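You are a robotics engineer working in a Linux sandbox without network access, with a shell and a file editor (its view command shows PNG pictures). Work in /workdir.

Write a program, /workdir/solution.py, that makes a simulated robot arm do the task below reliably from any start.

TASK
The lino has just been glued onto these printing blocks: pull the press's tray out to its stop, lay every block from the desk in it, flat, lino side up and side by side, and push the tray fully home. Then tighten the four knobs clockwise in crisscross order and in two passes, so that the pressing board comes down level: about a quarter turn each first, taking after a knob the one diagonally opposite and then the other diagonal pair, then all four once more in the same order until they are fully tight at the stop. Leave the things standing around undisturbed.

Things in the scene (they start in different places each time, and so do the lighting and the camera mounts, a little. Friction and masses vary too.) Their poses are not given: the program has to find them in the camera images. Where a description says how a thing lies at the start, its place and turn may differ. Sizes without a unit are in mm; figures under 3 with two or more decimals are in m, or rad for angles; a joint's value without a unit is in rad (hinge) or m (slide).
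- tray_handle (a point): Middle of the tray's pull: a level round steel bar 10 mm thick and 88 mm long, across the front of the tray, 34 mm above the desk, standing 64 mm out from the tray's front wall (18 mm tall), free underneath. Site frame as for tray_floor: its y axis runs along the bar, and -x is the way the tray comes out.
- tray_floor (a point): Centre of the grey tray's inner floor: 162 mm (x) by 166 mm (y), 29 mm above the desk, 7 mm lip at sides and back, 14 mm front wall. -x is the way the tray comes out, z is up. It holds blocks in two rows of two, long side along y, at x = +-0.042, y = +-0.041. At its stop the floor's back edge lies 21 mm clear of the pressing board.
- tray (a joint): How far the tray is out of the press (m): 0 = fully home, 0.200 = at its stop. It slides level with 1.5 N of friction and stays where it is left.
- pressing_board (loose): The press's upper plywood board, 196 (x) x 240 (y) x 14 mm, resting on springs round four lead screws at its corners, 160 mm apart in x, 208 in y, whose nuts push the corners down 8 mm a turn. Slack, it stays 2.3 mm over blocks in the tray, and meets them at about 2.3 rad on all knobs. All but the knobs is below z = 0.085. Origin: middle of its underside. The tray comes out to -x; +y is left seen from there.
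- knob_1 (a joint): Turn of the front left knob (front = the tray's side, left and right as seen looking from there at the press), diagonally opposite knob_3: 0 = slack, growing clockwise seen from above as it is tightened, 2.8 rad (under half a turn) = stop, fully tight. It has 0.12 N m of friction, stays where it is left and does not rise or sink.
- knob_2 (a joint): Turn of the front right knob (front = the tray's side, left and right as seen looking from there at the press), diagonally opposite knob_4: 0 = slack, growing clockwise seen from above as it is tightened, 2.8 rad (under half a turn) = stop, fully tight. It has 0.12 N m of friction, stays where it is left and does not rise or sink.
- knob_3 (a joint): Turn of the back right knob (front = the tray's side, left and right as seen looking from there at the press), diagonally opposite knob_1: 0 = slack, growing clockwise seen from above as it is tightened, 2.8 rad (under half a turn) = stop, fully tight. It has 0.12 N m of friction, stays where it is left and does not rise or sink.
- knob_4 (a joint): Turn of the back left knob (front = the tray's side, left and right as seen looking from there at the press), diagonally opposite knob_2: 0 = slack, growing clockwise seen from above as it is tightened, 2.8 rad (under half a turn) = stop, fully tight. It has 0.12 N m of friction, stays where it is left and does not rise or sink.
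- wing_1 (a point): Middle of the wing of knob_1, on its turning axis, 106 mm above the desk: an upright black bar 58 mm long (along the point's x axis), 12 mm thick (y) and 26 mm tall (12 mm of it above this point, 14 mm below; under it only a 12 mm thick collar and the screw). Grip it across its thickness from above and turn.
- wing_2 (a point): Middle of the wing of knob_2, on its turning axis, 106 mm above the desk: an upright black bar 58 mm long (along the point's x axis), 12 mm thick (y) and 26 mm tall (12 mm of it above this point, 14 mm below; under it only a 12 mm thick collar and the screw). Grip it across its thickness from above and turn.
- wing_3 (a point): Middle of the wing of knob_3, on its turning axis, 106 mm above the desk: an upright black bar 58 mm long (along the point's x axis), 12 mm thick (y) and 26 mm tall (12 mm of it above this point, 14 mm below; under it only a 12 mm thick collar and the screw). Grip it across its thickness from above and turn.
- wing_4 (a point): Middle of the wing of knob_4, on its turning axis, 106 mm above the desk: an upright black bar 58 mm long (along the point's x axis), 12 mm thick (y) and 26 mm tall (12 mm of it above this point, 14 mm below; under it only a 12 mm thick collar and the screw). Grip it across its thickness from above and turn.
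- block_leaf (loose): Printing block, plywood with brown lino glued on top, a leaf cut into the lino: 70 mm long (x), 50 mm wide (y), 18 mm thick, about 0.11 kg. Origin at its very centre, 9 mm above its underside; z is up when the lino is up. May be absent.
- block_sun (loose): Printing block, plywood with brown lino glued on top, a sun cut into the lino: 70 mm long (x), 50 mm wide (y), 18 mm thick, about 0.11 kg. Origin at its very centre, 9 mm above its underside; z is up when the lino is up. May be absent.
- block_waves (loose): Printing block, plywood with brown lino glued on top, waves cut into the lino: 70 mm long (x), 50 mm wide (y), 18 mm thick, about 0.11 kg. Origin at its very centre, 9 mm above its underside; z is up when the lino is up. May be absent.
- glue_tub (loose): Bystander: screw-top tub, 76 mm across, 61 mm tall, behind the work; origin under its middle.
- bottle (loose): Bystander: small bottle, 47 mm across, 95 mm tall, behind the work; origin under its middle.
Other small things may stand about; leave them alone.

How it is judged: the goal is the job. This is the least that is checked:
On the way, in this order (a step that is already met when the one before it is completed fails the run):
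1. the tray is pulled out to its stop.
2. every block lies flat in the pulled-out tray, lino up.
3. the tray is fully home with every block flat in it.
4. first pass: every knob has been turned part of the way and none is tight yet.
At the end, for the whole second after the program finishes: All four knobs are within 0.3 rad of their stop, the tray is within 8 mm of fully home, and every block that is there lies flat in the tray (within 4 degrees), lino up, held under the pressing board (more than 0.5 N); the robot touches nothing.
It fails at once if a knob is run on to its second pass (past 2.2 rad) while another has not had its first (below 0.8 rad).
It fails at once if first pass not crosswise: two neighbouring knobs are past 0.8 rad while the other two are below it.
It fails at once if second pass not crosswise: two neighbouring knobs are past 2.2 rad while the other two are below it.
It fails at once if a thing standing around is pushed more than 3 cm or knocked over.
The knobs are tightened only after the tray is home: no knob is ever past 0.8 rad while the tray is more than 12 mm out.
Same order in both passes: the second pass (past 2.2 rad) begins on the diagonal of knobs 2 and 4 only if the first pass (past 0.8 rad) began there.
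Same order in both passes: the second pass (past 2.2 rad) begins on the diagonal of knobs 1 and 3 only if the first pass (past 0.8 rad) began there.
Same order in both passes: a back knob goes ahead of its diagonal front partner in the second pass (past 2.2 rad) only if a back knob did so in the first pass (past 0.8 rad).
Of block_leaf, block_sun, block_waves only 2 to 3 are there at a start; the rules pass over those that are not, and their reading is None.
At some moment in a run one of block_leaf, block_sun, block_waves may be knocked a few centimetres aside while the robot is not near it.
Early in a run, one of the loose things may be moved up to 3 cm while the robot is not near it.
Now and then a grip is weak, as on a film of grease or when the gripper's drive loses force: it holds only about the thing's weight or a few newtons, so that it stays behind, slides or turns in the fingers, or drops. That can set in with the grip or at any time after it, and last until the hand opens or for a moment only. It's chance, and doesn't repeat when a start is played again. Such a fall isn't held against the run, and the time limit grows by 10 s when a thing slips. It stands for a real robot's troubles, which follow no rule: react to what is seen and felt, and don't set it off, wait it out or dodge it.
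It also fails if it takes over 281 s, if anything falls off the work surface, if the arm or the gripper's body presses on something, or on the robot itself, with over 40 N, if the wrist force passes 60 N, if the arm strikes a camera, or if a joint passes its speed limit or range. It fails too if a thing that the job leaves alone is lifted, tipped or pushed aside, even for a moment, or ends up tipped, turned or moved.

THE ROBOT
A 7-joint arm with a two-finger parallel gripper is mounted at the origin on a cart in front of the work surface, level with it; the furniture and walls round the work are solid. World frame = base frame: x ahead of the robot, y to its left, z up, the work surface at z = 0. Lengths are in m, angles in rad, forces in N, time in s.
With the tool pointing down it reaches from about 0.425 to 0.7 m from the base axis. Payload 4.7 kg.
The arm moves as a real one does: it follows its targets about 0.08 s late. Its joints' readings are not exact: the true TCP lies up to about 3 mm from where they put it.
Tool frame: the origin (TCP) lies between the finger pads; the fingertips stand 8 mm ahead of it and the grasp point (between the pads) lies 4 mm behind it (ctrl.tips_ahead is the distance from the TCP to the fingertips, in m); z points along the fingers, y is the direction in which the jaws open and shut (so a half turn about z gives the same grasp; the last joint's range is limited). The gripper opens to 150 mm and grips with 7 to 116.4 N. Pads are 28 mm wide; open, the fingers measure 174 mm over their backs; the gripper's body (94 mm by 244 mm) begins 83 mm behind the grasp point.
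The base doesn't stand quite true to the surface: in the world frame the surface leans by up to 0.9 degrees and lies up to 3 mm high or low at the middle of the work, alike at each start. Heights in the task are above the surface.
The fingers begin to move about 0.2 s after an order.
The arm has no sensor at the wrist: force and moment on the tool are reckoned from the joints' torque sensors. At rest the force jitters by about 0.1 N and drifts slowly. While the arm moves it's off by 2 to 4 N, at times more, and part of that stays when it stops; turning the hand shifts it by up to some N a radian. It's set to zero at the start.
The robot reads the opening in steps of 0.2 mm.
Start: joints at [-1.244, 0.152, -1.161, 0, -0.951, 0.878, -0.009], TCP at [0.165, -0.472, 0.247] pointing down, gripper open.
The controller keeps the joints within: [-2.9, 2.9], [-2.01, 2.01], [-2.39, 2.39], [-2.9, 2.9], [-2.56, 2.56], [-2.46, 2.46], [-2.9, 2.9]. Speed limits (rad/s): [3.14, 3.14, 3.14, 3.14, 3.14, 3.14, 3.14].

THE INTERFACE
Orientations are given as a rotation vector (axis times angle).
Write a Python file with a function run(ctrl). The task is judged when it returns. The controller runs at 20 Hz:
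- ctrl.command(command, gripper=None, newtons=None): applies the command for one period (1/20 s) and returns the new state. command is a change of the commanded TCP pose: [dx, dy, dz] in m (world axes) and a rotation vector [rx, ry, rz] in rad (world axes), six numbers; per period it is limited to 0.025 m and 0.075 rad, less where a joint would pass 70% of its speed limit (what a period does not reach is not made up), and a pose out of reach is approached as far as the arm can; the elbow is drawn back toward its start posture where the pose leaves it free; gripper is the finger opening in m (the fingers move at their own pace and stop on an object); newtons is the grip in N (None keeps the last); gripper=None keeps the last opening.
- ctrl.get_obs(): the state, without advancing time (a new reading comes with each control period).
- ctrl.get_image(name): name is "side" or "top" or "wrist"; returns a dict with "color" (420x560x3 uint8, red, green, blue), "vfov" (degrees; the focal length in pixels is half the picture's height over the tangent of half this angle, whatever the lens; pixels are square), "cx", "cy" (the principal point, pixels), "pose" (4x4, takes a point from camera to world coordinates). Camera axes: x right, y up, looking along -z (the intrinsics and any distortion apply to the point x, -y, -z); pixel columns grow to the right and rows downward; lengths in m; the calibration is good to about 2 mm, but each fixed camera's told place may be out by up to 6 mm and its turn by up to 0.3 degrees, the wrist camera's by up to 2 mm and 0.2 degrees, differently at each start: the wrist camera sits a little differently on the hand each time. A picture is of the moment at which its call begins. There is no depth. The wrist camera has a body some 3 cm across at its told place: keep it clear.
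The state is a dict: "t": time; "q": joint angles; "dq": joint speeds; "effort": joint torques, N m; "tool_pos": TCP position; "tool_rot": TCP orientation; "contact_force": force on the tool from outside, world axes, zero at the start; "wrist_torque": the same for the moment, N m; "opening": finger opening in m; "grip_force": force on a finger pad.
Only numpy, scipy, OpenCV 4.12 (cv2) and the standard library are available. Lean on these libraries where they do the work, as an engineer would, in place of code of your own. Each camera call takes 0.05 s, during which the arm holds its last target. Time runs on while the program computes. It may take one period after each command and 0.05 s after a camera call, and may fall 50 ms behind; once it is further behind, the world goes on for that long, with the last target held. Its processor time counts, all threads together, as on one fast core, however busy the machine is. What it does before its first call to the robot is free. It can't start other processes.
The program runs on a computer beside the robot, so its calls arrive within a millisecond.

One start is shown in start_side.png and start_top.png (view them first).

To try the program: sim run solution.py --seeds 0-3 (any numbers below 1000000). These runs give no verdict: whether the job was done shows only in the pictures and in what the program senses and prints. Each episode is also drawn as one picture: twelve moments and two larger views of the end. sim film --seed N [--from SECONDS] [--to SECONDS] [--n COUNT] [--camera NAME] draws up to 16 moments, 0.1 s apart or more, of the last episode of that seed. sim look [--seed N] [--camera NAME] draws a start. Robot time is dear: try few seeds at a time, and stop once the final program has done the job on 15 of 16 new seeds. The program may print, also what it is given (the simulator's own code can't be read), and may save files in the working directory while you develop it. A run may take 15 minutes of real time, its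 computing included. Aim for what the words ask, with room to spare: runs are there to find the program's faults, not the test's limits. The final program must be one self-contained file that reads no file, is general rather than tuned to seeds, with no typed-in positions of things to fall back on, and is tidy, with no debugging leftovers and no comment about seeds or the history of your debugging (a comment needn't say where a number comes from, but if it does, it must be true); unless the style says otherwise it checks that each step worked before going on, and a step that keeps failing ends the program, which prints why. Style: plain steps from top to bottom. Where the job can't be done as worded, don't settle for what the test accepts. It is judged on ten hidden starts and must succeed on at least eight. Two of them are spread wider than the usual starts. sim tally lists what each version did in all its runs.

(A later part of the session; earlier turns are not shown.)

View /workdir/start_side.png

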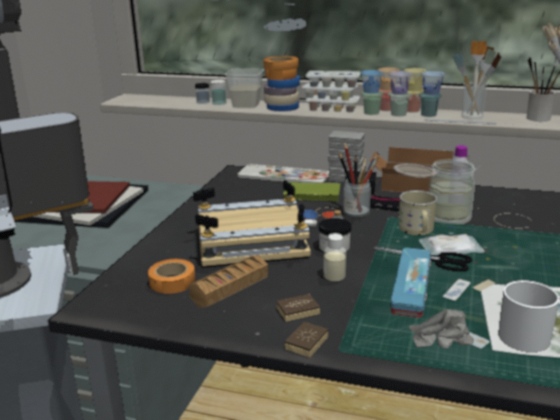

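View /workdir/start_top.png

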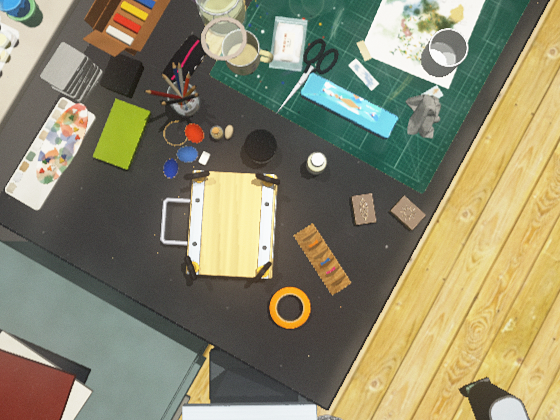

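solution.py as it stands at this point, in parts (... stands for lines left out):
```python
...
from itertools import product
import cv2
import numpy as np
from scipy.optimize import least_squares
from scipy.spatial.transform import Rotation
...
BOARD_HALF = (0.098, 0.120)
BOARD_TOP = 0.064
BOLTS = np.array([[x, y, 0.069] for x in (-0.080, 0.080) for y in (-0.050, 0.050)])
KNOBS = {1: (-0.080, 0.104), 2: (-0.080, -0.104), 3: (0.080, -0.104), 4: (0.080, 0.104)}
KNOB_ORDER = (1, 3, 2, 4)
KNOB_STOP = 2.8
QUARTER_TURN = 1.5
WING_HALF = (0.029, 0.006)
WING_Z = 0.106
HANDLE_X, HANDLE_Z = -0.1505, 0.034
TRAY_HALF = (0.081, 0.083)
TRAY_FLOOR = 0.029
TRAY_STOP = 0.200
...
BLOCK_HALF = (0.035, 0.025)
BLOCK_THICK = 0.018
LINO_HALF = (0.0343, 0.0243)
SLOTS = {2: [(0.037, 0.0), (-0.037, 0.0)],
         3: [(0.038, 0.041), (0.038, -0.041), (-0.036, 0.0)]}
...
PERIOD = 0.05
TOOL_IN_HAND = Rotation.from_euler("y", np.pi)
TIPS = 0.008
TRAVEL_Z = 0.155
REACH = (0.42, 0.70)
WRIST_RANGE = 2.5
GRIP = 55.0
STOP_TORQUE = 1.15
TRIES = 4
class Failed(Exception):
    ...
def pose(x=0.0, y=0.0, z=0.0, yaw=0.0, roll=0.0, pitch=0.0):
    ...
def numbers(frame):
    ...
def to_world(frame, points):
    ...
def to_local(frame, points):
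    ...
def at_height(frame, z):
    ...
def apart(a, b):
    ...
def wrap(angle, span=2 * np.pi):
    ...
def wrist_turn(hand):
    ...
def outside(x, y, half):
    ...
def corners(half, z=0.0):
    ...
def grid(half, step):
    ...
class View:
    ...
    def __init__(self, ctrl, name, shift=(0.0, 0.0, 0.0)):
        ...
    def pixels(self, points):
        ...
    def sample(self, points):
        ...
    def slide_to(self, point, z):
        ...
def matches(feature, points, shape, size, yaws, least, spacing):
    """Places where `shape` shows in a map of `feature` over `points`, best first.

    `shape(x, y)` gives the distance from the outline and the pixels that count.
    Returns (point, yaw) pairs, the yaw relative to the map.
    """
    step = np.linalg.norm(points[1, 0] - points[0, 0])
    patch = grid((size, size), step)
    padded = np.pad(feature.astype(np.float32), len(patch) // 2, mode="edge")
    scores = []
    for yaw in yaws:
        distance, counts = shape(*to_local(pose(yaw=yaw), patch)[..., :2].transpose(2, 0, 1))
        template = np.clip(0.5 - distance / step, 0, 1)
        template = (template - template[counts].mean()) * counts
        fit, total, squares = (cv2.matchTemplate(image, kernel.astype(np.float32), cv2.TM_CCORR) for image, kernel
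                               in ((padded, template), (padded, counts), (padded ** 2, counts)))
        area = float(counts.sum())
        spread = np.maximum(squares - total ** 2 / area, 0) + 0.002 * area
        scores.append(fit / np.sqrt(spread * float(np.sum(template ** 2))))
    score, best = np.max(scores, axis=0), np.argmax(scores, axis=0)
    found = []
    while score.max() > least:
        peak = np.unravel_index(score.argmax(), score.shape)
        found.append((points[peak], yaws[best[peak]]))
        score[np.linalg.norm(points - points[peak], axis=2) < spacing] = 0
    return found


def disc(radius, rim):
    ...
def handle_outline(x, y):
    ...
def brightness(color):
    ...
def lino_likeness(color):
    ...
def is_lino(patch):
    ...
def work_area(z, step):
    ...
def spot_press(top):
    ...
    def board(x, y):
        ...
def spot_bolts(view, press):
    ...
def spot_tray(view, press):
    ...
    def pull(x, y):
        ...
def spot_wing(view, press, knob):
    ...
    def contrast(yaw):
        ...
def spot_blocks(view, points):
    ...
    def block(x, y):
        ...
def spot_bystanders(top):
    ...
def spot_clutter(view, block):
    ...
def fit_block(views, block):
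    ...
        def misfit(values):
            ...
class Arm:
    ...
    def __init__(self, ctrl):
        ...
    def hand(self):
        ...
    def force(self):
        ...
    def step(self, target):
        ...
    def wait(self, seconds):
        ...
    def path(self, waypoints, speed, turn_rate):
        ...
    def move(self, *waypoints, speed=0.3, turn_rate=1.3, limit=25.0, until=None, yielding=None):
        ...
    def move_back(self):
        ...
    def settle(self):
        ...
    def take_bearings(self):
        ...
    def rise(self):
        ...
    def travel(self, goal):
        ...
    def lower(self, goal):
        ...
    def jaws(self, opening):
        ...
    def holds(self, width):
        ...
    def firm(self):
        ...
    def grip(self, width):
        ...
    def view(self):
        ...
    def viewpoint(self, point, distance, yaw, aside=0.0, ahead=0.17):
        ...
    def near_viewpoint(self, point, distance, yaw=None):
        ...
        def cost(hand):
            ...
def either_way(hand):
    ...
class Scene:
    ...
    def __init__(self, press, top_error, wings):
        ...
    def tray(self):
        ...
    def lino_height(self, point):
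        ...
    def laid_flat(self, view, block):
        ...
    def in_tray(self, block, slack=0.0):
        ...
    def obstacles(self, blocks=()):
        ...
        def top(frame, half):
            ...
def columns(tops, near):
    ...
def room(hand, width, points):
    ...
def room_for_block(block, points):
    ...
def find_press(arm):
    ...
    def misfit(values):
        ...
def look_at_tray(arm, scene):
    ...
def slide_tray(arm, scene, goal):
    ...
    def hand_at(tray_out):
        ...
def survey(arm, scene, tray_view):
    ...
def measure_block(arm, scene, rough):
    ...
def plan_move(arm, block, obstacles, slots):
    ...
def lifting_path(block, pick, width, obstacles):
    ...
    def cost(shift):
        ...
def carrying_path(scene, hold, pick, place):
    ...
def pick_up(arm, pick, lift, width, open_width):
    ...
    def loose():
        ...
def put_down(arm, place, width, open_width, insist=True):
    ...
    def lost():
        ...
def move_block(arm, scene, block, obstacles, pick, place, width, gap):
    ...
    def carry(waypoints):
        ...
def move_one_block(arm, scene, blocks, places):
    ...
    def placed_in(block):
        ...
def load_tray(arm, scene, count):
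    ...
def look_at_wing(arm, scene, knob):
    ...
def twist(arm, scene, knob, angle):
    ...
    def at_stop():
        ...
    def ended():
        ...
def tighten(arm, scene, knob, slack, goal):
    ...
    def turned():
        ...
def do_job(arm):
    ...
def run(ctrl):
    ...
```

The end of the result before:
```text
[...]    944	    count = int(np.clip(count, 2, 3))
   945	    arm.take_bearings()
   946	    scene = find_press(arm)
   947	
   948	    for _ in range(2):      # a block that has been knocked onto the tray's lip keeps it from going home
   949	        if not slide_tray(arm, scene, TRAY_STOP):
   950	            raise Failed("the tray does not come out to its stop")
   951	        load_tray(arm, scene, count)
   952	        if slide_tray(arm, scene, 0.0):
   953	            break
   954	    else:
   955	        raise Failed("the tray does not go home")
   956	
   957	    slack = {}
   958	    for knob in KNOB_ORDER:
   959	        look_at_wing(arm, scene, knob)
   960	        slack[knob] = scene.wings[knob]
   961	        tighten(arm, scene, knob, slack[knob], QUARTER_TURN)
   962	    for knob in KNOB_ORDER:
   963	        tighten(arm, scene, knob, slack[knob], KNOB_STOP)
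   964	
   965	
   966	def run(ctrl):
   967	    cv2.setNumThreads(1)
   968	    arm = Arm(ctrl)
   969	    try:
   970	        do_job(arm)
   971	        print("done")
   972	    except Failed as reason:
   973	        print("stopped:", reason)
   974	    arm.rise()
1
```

```bash
cd /workdir; sed -n 316,692p solution.py
```

```bash
cd /workdir; cat > t13.py <<'E'
import pickle,glob,cv2,numpy as np,inspect,solution as S
cv2.setNumThreads(1)
class C:
    def __init__(s,im): s.im=im
    def get_image(s,n): return s.im
exec(inspect.getsource(S.matches).replace("found.append(","SC.append(float(score.max()));found.append(").replace("> least","> least-0.1"),S.__dict__);S.SC=[]
for run in sorted(glob.glob('d/run_*'))[1:]:
  L=pickle.load(open(run,'rb'));o=[]
  for im in [im for t,n,im in L['images'] if n=='top'][1:4]:
    S.SC.clear();r=S.spot_bystanders(S.View(C(im),'top'))
    o.append(' '.join(f"{'B' if x[1]<.03 else 'T'}{s:.2f}" for x,s in zip(r,S.SC)))
  print(run[6:11],' | '.join(o))
E
OMP_NUM_THREADS=1 python3 t13.py
```

```text
    rim = np.vstack([a + shares * (b - a) for a, b in zip(ends, np.roll(ends, -1, axis=0))])
    normals = np.repeat([[0, 1, 0], [-1, 0, 0], [0, -1, 0], [1, 0, 0]], len(shares), axis=0)
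    start = fitted = numbers(block)
    for search in (0.005, 0.003, 0.002):
        offsets = np.arange(-search, search, 0.0002)
        edges = []
        for view in views:
            lines = to_world(pose(*fitted), rim[:, None] + normals[:, None] * offsets[:, None])
            color, seen = view.sample(lines)
            color = np.log(cv2.GaussianBlur(color, (9, 1), 2) + 20)
            change = np.linalg.norm(np.gradient(color, axis=1), axis=2)
            strong = change >= 0.25 * change.max(axis=1, keepdims=True)
            innermost = (strong & (change >= cv2.dilate(change, np.ones((1, 7))))).argmax(axis=1)
            edges.append((view.pose[:3, 3], lines[np.arange(len(rim)), innermost], seen.all(axis=1)))

        def misfit(values):
            frame, errors = pose(*values), []
            for eye, points, seen in edges:
                eye, points = to_local(frame, eye), to_local(frame, points)
                on_lino = eye + (points - eye) * (eye[2] / (eye[2] - points[:, 2:]))
                errors.append(((on_lino - rim) * normals).sum(axis=1)[seen])
            prior = firmness * (values - start)[[2, 4, 5]]
            return np.concatenate(errors + [prior])

        fit = least_squares(misfit, fitted, loss="soft_l1", f_scale=0.0004, x_scale=(1, 1, 1, 30, 30, 30))
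        fitted = fit.x
    agreeing = np.sum(np.abs(fit.fun[:-3]) < 0.0012) / (len(views) * len(rim))
    return pose(*fitted) if agreeing > 0.55 else None


# ---------------------------------------------------------------- moving

class Arm:
    """Keeps track of the commanded pose and moves it smoothly."""

    def __init__(self, ctrl):
        self.ctrl = ctrl
        self.opening, self.newtons = None, None
        self.camera_error = np.zeros(3)
        self.state = ctrl.command(np.zeros(6))
        self.target = self.hand()
        self.camera = to_local(self.target, ctrl.get_image("wrist")["pose"][:3, 3])

    def hand(self):
        frame = pose(*self.state["tool_pos"])
        frame[:3, :3] = (Rotation.from_rotvec(self.state["tool_rot"]) * TOOL_IN_HAND).as_matrix()
        return frame

    def force(self):
        return np.array(self.state["contact_force"])

    def step(self, target):
        turn = Rotation.from_matrix(target[:3, :3] @ self.target[:3, :3].T).as_rotvec()
        self.state = self.ctrl.command(np.r_[target[:3, 3] - self.target[:3, 3], turn],
                                       gripper=self.opening, newtons=self.newtons)
        self.target = target

    def wait(self, seconds):
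        for _ in range(round(seconds / PERIOD)):
            self.step(self.target)

    def path(self, waypoints, speed, turn_rate):
        """Targets, one a period, through the waypoints with rounded starts, corners and ends."""
        knots = np.array([numbers(frame) for frame in (self.target, *waypoints)])
        legs = np.diff(knots, axis=0)
        seconds = np.maximum(np.linalg.norm(legs[:, :3], axis=1) / speed,
                             np.linalg.norm(legs[:, 3:], axis=1) / turn_rate)
        times = np.r_[0, np.cumsum(seconds + 1e-3)]
        window = np.hanning(12 if speed > 0.05 else 5)[1:-1]
        clock = np.arange(2 - len(window), times[-1] / PERIOD + len(window)) * PERIOD
        columns = [np.convolve(np.interp(clock, times, column), window / window.sum(), "valid")
                   for column in knots.T]
        return [pose(*values) for values in zip(*columns)]

    def move(self, *waypoints, speed=0.3, turn_rate=1.3, limit=25.0, until=None, yielding=None):
        """Follow the waypoints; False if a push of `limit` newtons or `until` cut the move short.

        `yielding` projects onto the directions in which the hand gives way to a push instead.
        """
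        yielding = np.zeros((3, 3)) if yielding is None else yielding
        rest, give = self.force(), np.zeros(3)
        for target in self.path(waypoints, speed, turn_rate):
            self.step(pose(*give) @ target)
            push = self.force() - rest
            aside = yielding @ push
            give += 5e-5 * (aside - np.clip(aside, -6, 6))
            if np.linalg.norm(push - aside) > limit or np.linalg.norm(aside) > 35:
                self.move_back()
                return False
            if until and until():
                return False
        return True

    def move_back(self):
        """Take the load off by drawing the target most of the way back to where the hand is."""
        goal = numbers(self.target)
        goal[:4] += 0.7 * (numbers(self.hand()) - goal)[:4]
        for values in np.linspace(numbers(self.target), goal, 4)[1:]:
            self.step(pose(*values))

    def settle(self):
        """Come to rest in free space; a target that the arm could not follow is given up."""
        recent = []
        while len(recent) < 3 or (np.ptp(recent[-3:], axis=0).max() > 0.0008 and len(recent) < 20):
            self.step(self.target)
            recent.append(self.state["tool_pos"])
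        if np.linalg.norm(recent[-1] - self.target[:3, 3]) > 0.012:
            self.target = self.hand()

    def take_bearings(self):
        """Learn the commanded pose: after a slow, steady move the hand stands right on it."""
        self.move(pose(0.02, 0.025, 0.025) @ self.target @ pose(yaw=0.1), speed=0.04)
        self.wait(0.3)
        self.target = self.hand()

    def rise(self):
        if self.target[2, 3] < TRAVEL_Z - 0.002:
            self.move(at_height(self.target, TRAVEL_Z), speed=0.2, limit=40.0)

    def travel(self, goal):
        """Go to a pose, or to above it, at a height that clears everything on the desk."""
        self.rise()
        if not self.move(at_height(goal, max(goal[2, 3], TRAVEL_Z))):
            raise Failed("the hand ran into something on its way")

    def lower(self, goal):
        """Bring the open hand down onto a pose from above; False if it met something first."""
        self.travel(goal)
        self.settle()
        if not self.move(pose(z=0.035) @ goal, speed=0.2, limit=15.0):
            return False
        self.settle()
        self.move(goal, speed=0.04, limit=9.0)
        self.wait(0.1)
        return np.linalg.norm(self.state["tool_pos"] - goal[:3, 3]) < 0.005

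    def jaws(self, opening):
        """Move the fingers and wait until they stand still."""
        self.opening, self.newtons = opening, GRIP
        self.wait(0.3)
        for _ in range(50):
            before = self.state["opening"]
            self.wait(0.1)
            if abs(self.state["opening"] - before) < 0.0003:
                return

    def holds(self, width):
        return abs(self.state["opening"] - width) < 0.004

    def firm(self):
        return self.state["grip_force"] > 0.6 * GRIP

    def grip(self, width):
        """Close on a thing of that width; True if it is there and gripped firmly."""
        self.jaws(0.0)
        return self.holds(width) and self.firm()

    def view(self):
        self.settle()
        return View(self.ctrl, "wrist", self.hand()[:3, :3] @ self.camera_error)

    def viewpoint(self, point, distance, yaw, aside=0.0, ahead=0.17):
        """The hand's pose that puts a point into the clear part of the wrist camera's picture."""
        return pose(*point, yaw) @ pose(*(np.array([-ahead * distance, aside, distance]) - self.camera))

    def near_viewpoint(self, point, distance, yaw=None):
        """A viewpoint within reach, turned as near as may be to `yaw` or to how the hand is now."""
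        yaw = numbers(self.target)[3] if yaw is None else yaw
        azimuth = np.arctan2(point[1], point[0])
        options = [self.viewpoint(point, distance, azimuth + turn) for turn in np.linspace(-2, 2, 17)]

        def cost(hand):
            radius = np.linalg.norm(hand[:2, 3])
            return abs(numbers(hand)[3] - yaw) + 100 * abs(radius - np.clip(radius, *REACH))

        return min(options, key=cost)


def either_way(hand):
    """The two poses, half a turn apart, that give the same grasp."""
    return hand, hand @ pose(yaw=np.pi)


# ---------------------------------------------------------------- the scene

class Scene:
    """What is known about the press and the things round it."""

    def __init__(self, press, top_error, wings):
        self.press, self.top_error, self.wings = press, top_error, wings
        self.tray_out = 0.0
        self.bystanders = []

    def tray(self):
        return self.press @ pose(-self.tray_out, 0, TRAY_FLOOR)

    def lino_height(self, point):
        """Height of the lino of a block lying flat at this place."""
        x, y, _ = to_local(self.press, point)
        floor = (BOARD_TOP if outside(x, y, BOARD_HALF) < 0 else
                 TRAY_FLOOR if outside(x + self.tray_out, y, TRAY_HALF) < 0 else 0.0)
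        return to_world(self.press, (x, y, floor + BLOCK_THICK))[2]

    def laid_flat(self, view, block):
        """A block spotted in a view, moved along the line of sight onto what lies under it."""
        point = view.slide_to(block[:3, 3], self.lino_height(block[:3, 3]))
        return pose(*point, numbers(block)[3], *numbers(self.press)[4:])

    def in_tray(self, block, slack=0.0):
        """Whether the block is wholly on the tray's floor, and so lies flat."""
        x, y, z = to_local(self.tray(), to_world(block, corners(BLOCK_HALF))).T
        return outside(x, y, TRAY_HALF).max() < slack and np.abs(z - BLOCK_THICK).max() < 0.006

    def obstacles(self, blocks=()):
        """Points on the tops of everything the hand has to keep clear of."""
        def top(frame, half):
            x, y = np.meshgrid(*(np.linspace(-h, h, 2 + int(h / 0.004)) for h in half))
            return to_world(frame, np.c_[x.ravel(), y.ravel(), np.zeros(x.size)])

        tray, (hx, hy) = self.tray(), TRAY_HALF
        parts = [top(self.press @ pose(z=BOARD_TOP), BOARD_HALF),
                 top(tray @ pose(-hx - 0.002, 0, 0.014), (0.002, hy)),
                 top(tray @ pose(hx + 0.002, 0, 0.007), (0.002, hy))]
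        parts += [top(tray @ pose(0, side * (hy + 0.002), 0.007), (hx, 0.002)) for side in (-1, 1)]
        parts += [top(self.press @ pose(*KNOBS[knob], WING_Z + 0.012, yaw), (0.031, 0.009))
                  for knob, yaw in self.wings.items()]
        parts += [top(block, BLOCK_HALF) for block in blocks]
        for frame, radius in self.bystanders:
            points = grid((radius + 0.005,) * 2, 0.004).reshape(-1, 3)
            parts.append(to_world(frame, points[np.linalg.norm(points, axis=1) < radius + 0.005]))
        return np.vstack(parts)


def columns(tops, near):
    """Fill in the space under those of the points that are close to a frame."""
    tops = tops[np.linalg.norm(tops[:, :2] - near[:2, 3], axis=1) < 0.17]
    points = np.vstack([tops - (0, 0, drop) for drop in np.arange(0, 0.12, 0.015)])
    return points[points[:, 2] > near[2, 3] - 0.03]


def room(hand, width, points):
    """Least sideways gap between the points and the hand with its jaws `width` apart."""
    x, y, z = to_local(hand, points).T
    y, jaw = np.abs(y), width / 2
    parts = [(0.0, jaw + 0.006, (0.014, 0.006), -TIPS - 0.001),   # centre, half size, underside
             (0.0, jaw + 0.011, (0.016, 0.011), 0.028),           # bend of the fingers
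             (0.0, jaw + 0.023, (0.028, 0.025), 0.080),           # their carriages
             (0.0, 0.0, (0.037, 0.126), 0.083),                   # body
             (0.045, 0.0, (0.025, 0.025), 0.080)]                 # bracket
    return min(outside(x[z > under] - cx, y[z > under] - cy, half).min(initial=0.05)
               for cx, cy, half, under in parts)


def room_for_block(block, points):
    x, y, z = to_local(block, points).T
    above = z > -BLOCK_THICK
    return outside(x[above], y[above], BLOCK_HALF).min(initial=0.05)


# ---------------------------------------------------------------- the press and its tray

def find_press(arm):
    """Spot the press from above, then measure it by its bolts with the wrist camera.

    Pictures with the hand turned different ways also show how far that camera's told place is out.
    """
    top = View(arm.ctrl, "top")
    rough = spot_press(top)
    middle = to_world(rough, BOLTS.mean(axis=0))
    yaw = wrap(numbers(rough)[3] + np.pi / 2, np.pi)
    sightings, views = [], []
    for turn, aside, ahead in ((-np.pi / 2, 0.115, 0.08), (0, 0, 0.18), (np.pi / 2, 0.115, 0.08)):
        arm.travel(arm.viewpoint(middle, 0.33, yaw + turn, aside, ahead))
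        view = arm.view()
        views.append(view)
        sightings += [(view, arm.hand()[:3, :2], BOLTS[index], pixel)
                      for index, pixel in spot_bolts(view, rough).items()]

    def misfit(values):
        press, error = pose(*values[:6]), values[6:]
        pixels = [view.pixels(to_world(press, bolt) - axes @ error) - pixel
                  for view, axes, bolt, pixel in sightings]
        return np.concatenate(pixels + [values[4:6] / 0.02, error / 0.005])

    fit = least_squares(misfit, np.r_[numbers(rough), 0, 0], loss="soft_l1", f_scale=0.5, x_scale="jac")
    if np.sum(np.linalg.norm(fit.fun[:-4].reshape(-1, 2), axis=1) < 1.5) < 6:
        raise Failed("the bolts of the press are not to be seen")
    press = pose(*fit.x[:6])
    arm.camera_error[:2] = fit.x[6:]
    wings = {knob: spot_wing(top, rough, knob) for knob in KNOBS}
    scene = Scene(press, to_world(press, BOLTS.mean(axis=0)) - middle, wings)
    scene.tray_out = spot_tray(views[1], press)
    if scene.tray_out is None:
        look_at_tray(arm, scene)
    return scene


def look_at_tray(arm, scene):
    """Measure how far the tray is out; returns the picture, which shows the whole of its travel."""
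    yaw = wrap(numbers(scene.press)[3] + np.pi / 2, np.pi)
    point = to_world(scene.press, (-TRAY_STOP, 0, TRAY_FLOOR))
    for attempt in range(TRIES):
        arm.travel(arm.viewpoint(point, 0.52, yaw, aside=0.03 * attempt, ahead=0.165))
        view = arm.view()
        tray_out = spot_tray(view, scene.press)
        if tray_out is not None:
            scene.tray_out = tray_out
            return view
    raise Failed("the tray's pull is not to be seen")


def slide_tray(arm, scene, goal):
    """Take the tray by its pull to one end of its travel; True once it is seen to be there."""
    def hand_at(tray_out):
        return min(either_way(scene.press @ pose(HANDLE_X - tray_out, 0, HANDLE_Z - 0.002, np.pi / 2)),
                   key=lambda hand: abs(wrist_turn(hand)))

    way = 1 if goal > 0 else -1
    across = np.eye(3) - np.outer(scene.press[:3, 0], scene.press[:3, 0])
    for _ in range(TRIES):
        arm.opening, jammed = 0.036, False
        if arm.lower(hand_at(scene.tray_out)) and arm.grip(0.010):
            jammed = not arm.move(hand_at(goal - way * 0.004), speed=0.1, limit=18.0, yielding=across)
            onward = pose(*(-way * 0.022 * scene.press[:3, 0])) @ arm.target
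            if not jammed and arm.move(onward, speed=0.018, limit=9.0, yielding=across):
                arm.move_back()
        arm.jaws(0.034)
        look_at_tray(arm, scene)
        print(f"tray {scene.tray_out * 1000:.0f} mm out")
        if abs(scene.tray_out - goal) < 0.0045:
            return True
        if jammed and goal == 0:
            break
    return False


# ---------------------------------------------------------------- the blocks

def survey(arm, scene, tray_view):
    """All blocks in sight: those in the tray from the wrist's picture, the rest from above."""
    around_tray = grid((0.17, 0.17), 0.002) + to_world(scene.tray(), (0, 0, BLOCK_THICK))
    blocks = []
    for block in spot_blocks(tray_view, around_tray):
        block = scene.laid_flat(tray_view, block)
        fitted = fit_block([tray_view], block)
        # One whose outline does not fit leans on something.
        blocks.append(pose(z=BLOCK_THICK / 2) @ block if fitted is None else fitted)
    top = View(arm.ctrl, "top", scene.top_error)
    for block in spot_blocks(top, work_area(BLOCK_THICK, 0.0025)):
        block = scene.laid_flat(top, block)
        if np.linalg.norm(block[:2, 3]) < 0.82 and all(apart(block, other) > 0.035 for other in blocks):
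            blocks.append(block)
    scene.bystanders = [(frame, radius) for frame, radius in spot_bystanders(top)
                        if all(apart(frame, block) > 0.035 for block in blocks)]
    return blocks


def measure_block(arm, scene, rough):
    """A block's frame from two wrist pictures, and the clutter round it; None if it is not there."""
    x, y, z = to_local(scene.press, rough[:3, 3])
    dx, dy, _ = scene.press[:3, 3] - rough[:3, 3]
    by_press = z < TRAY_FLOOR and outside(x, y, BOARD_HALF) < 0.06      # then look toward it, not over it
    above = arm.near_viewpoint(rough[:3, 3], 0.34, np.arctan2(dy, dx) if by_press else None)
    views, spotted = [], []
    for aside in (0.045, -0.045):
        arm.travel(above @ pose(y=aside))
        views.append(arm.view())
        found = spot_blocks(views[-1], grid((0.1, 0.1), 0.0015) + rough[:3, 3])
        if not found:
            return None, None
        rough = min(found, key=lambda block: apart(block, rough))
        spotted.append(rough[:3, 3])
    heights = rough[2, 3] + np.arange(-0.07, 0.07, 0.001)
    pairs = np.array([[view.slide_to(point, z) for view, point in zip(views, spotted)] for z in heights])
    point = pairs[np.linalg.norm(pairs[:, 0] - pairs[:, 1], axis=1).argmin()].mean(axis=0)
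    block = fit_block(views, pose(*point, numbers(rough)[3]))
    if block is None:
```

```text
25179 B0.90 B0.61 B0.59 T0.83 | B0.89 B0.60 B0.59 B0.59 T0.83 | B0.89 B0.60 B0.59 B0.59 T0.83
25746 B0.91 B0.59 T0.80 | B0.91 B0.59 T0.79 | B0.91 B0.59 T0.79
25785 B0.92 B0.62 B0.62 T0.92 | B0.92 B0.72 B0.62 B0.61 B0.58 T0.93 | B0.92 B0.71 B0.61 T0.93
25843 B0.91 B0.62 B0.62 B0.62 B0.60 T0.91 | B0.91 B0.62 B0.62 B0.62 B0.59 T0.91 | B0.91 B0.62 B0.62 B0.62 T0.91
25866 B0.92 B0.66 B0.63 B0.62 B0.61 T0.92 | B0.91 B0.67 B0.63 B0.62 B0.61 T0.92 | B0.92 B0.63 B0.63 B0.61 T0.92
26270 B0.91 B0.61 T0.73 | B0.90 B0.61 T0.72 | B0.91 B0.60 T0.72
26351 B0.92 B0.63 B0.60 T0.87 | B0.91 B0.63 T0.86 | B0.91 B0.63 T0.86
26402 B0.91 B0.58 B0.58 T0.88 | B0.90 B0.59 B0.58 T0.87 | B0.90 B0.59 T0.87
26414 B0.91 B0.59 T0.79 | B0.91 B0.59 T0.80 | B0.91 B0.59 T0.79
26816 B0.92 B0.62 B0.61 T0.87 | B0.91 B0.63 T0.86 | B0.91 B0.63 T0.86
26834 B0.91 B0.61 T0.73 | B0.90 B0.60 T0.73 | B0.90 B0.60 T0.72
26869 B0.89 B0.61 T0.81 | B0.89 B0.61 T0.81 | B0.89 B0.61 T0.80
26987 B0.91 B0.64 B0.62 B0.61 B0.60 T0.92 | B0.91 B0.67 B0.64 B0.62 B0.61 B0.60 T0.92 | B0.91 B0.67 B0.62 B0.61 B0.60 T0.92
27472 B0.90 B0.61 T0.81 | B0.89 B0.61 T0.81 | B0.89 B0.61 B0.58 T0.80
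27475 B0.90 B0.60 B0.58 T0.83 | B0.90 B0.60 B0.60 T0.83 | B0.90 B0.60 B0.60 B0.59 T0.82
27488 B0.91 B0.64 B0.62 B0.61 B0.60 T0.92 | B0.91 B0.67 B0.64 B0.62 B0.61 B0.60 T0.92 | B0.91 B0.65 B0.64 B0.61 B0.60 T0.92
27499 B0.90 B0.61 B0.60 B0.59 B0.59 T0.86 | B0.90 B0.61 B0.61 B0.59 B0.59 T0.86 | B0.90 B0.61 B0.59 B0.59 T0.86
27836 B0.91 B0.59 T0.79 | B0.92 B0.59 T0.79 | B0.92 B0.59 T0.79
27842 B0.92 B0.60 B0.60 B0.59 T0.86 | B0.93 B0.61 B0.60 B0.59 T0.87 | B0.93 B0.61 B0.59 T0.87
27902 B0.90 B0.61 B0.61 B0.58 T0.89 | B0.90 B0.61 B0.61 B0.58 T0.89 T0.59 | B0.90 B0.61 T0.89 T0.60
27919 B0.89 B0.64 B0.62 B0.61 T0.84 | B0.89 B0.68 B0.63 B0.62 B0.61 T0.84 | B0.89 B0.68 B0.62 B0.62 B0.61 T0.84
28184 B0.92 B0.61 B0.60 B0.59 T0.87 | B0.93 B0.61 B0.60 B0.59 T0.87 | B0.93 B0.61 B0.59 T0.87
28196 B0.91 B0.59 T0.79 | B0.92 B0.59 T0.79 | B0.92 B0.59 T0.79
28255 B0.90 B0.61 B0.61 B0.59 B0.59 T0.86 | B0.90 B0.61 B0.61 B0.59 B0.59 T0.86 | B0.90 B0.61 B0.59 B0.59 T0.86
28274 B0.90 B0.60 T0.83 | B0.90 B0.60 B0.60 T0.83 | B0.90 B0.62 B0.60 B0.60 B0.58 T0.83
```

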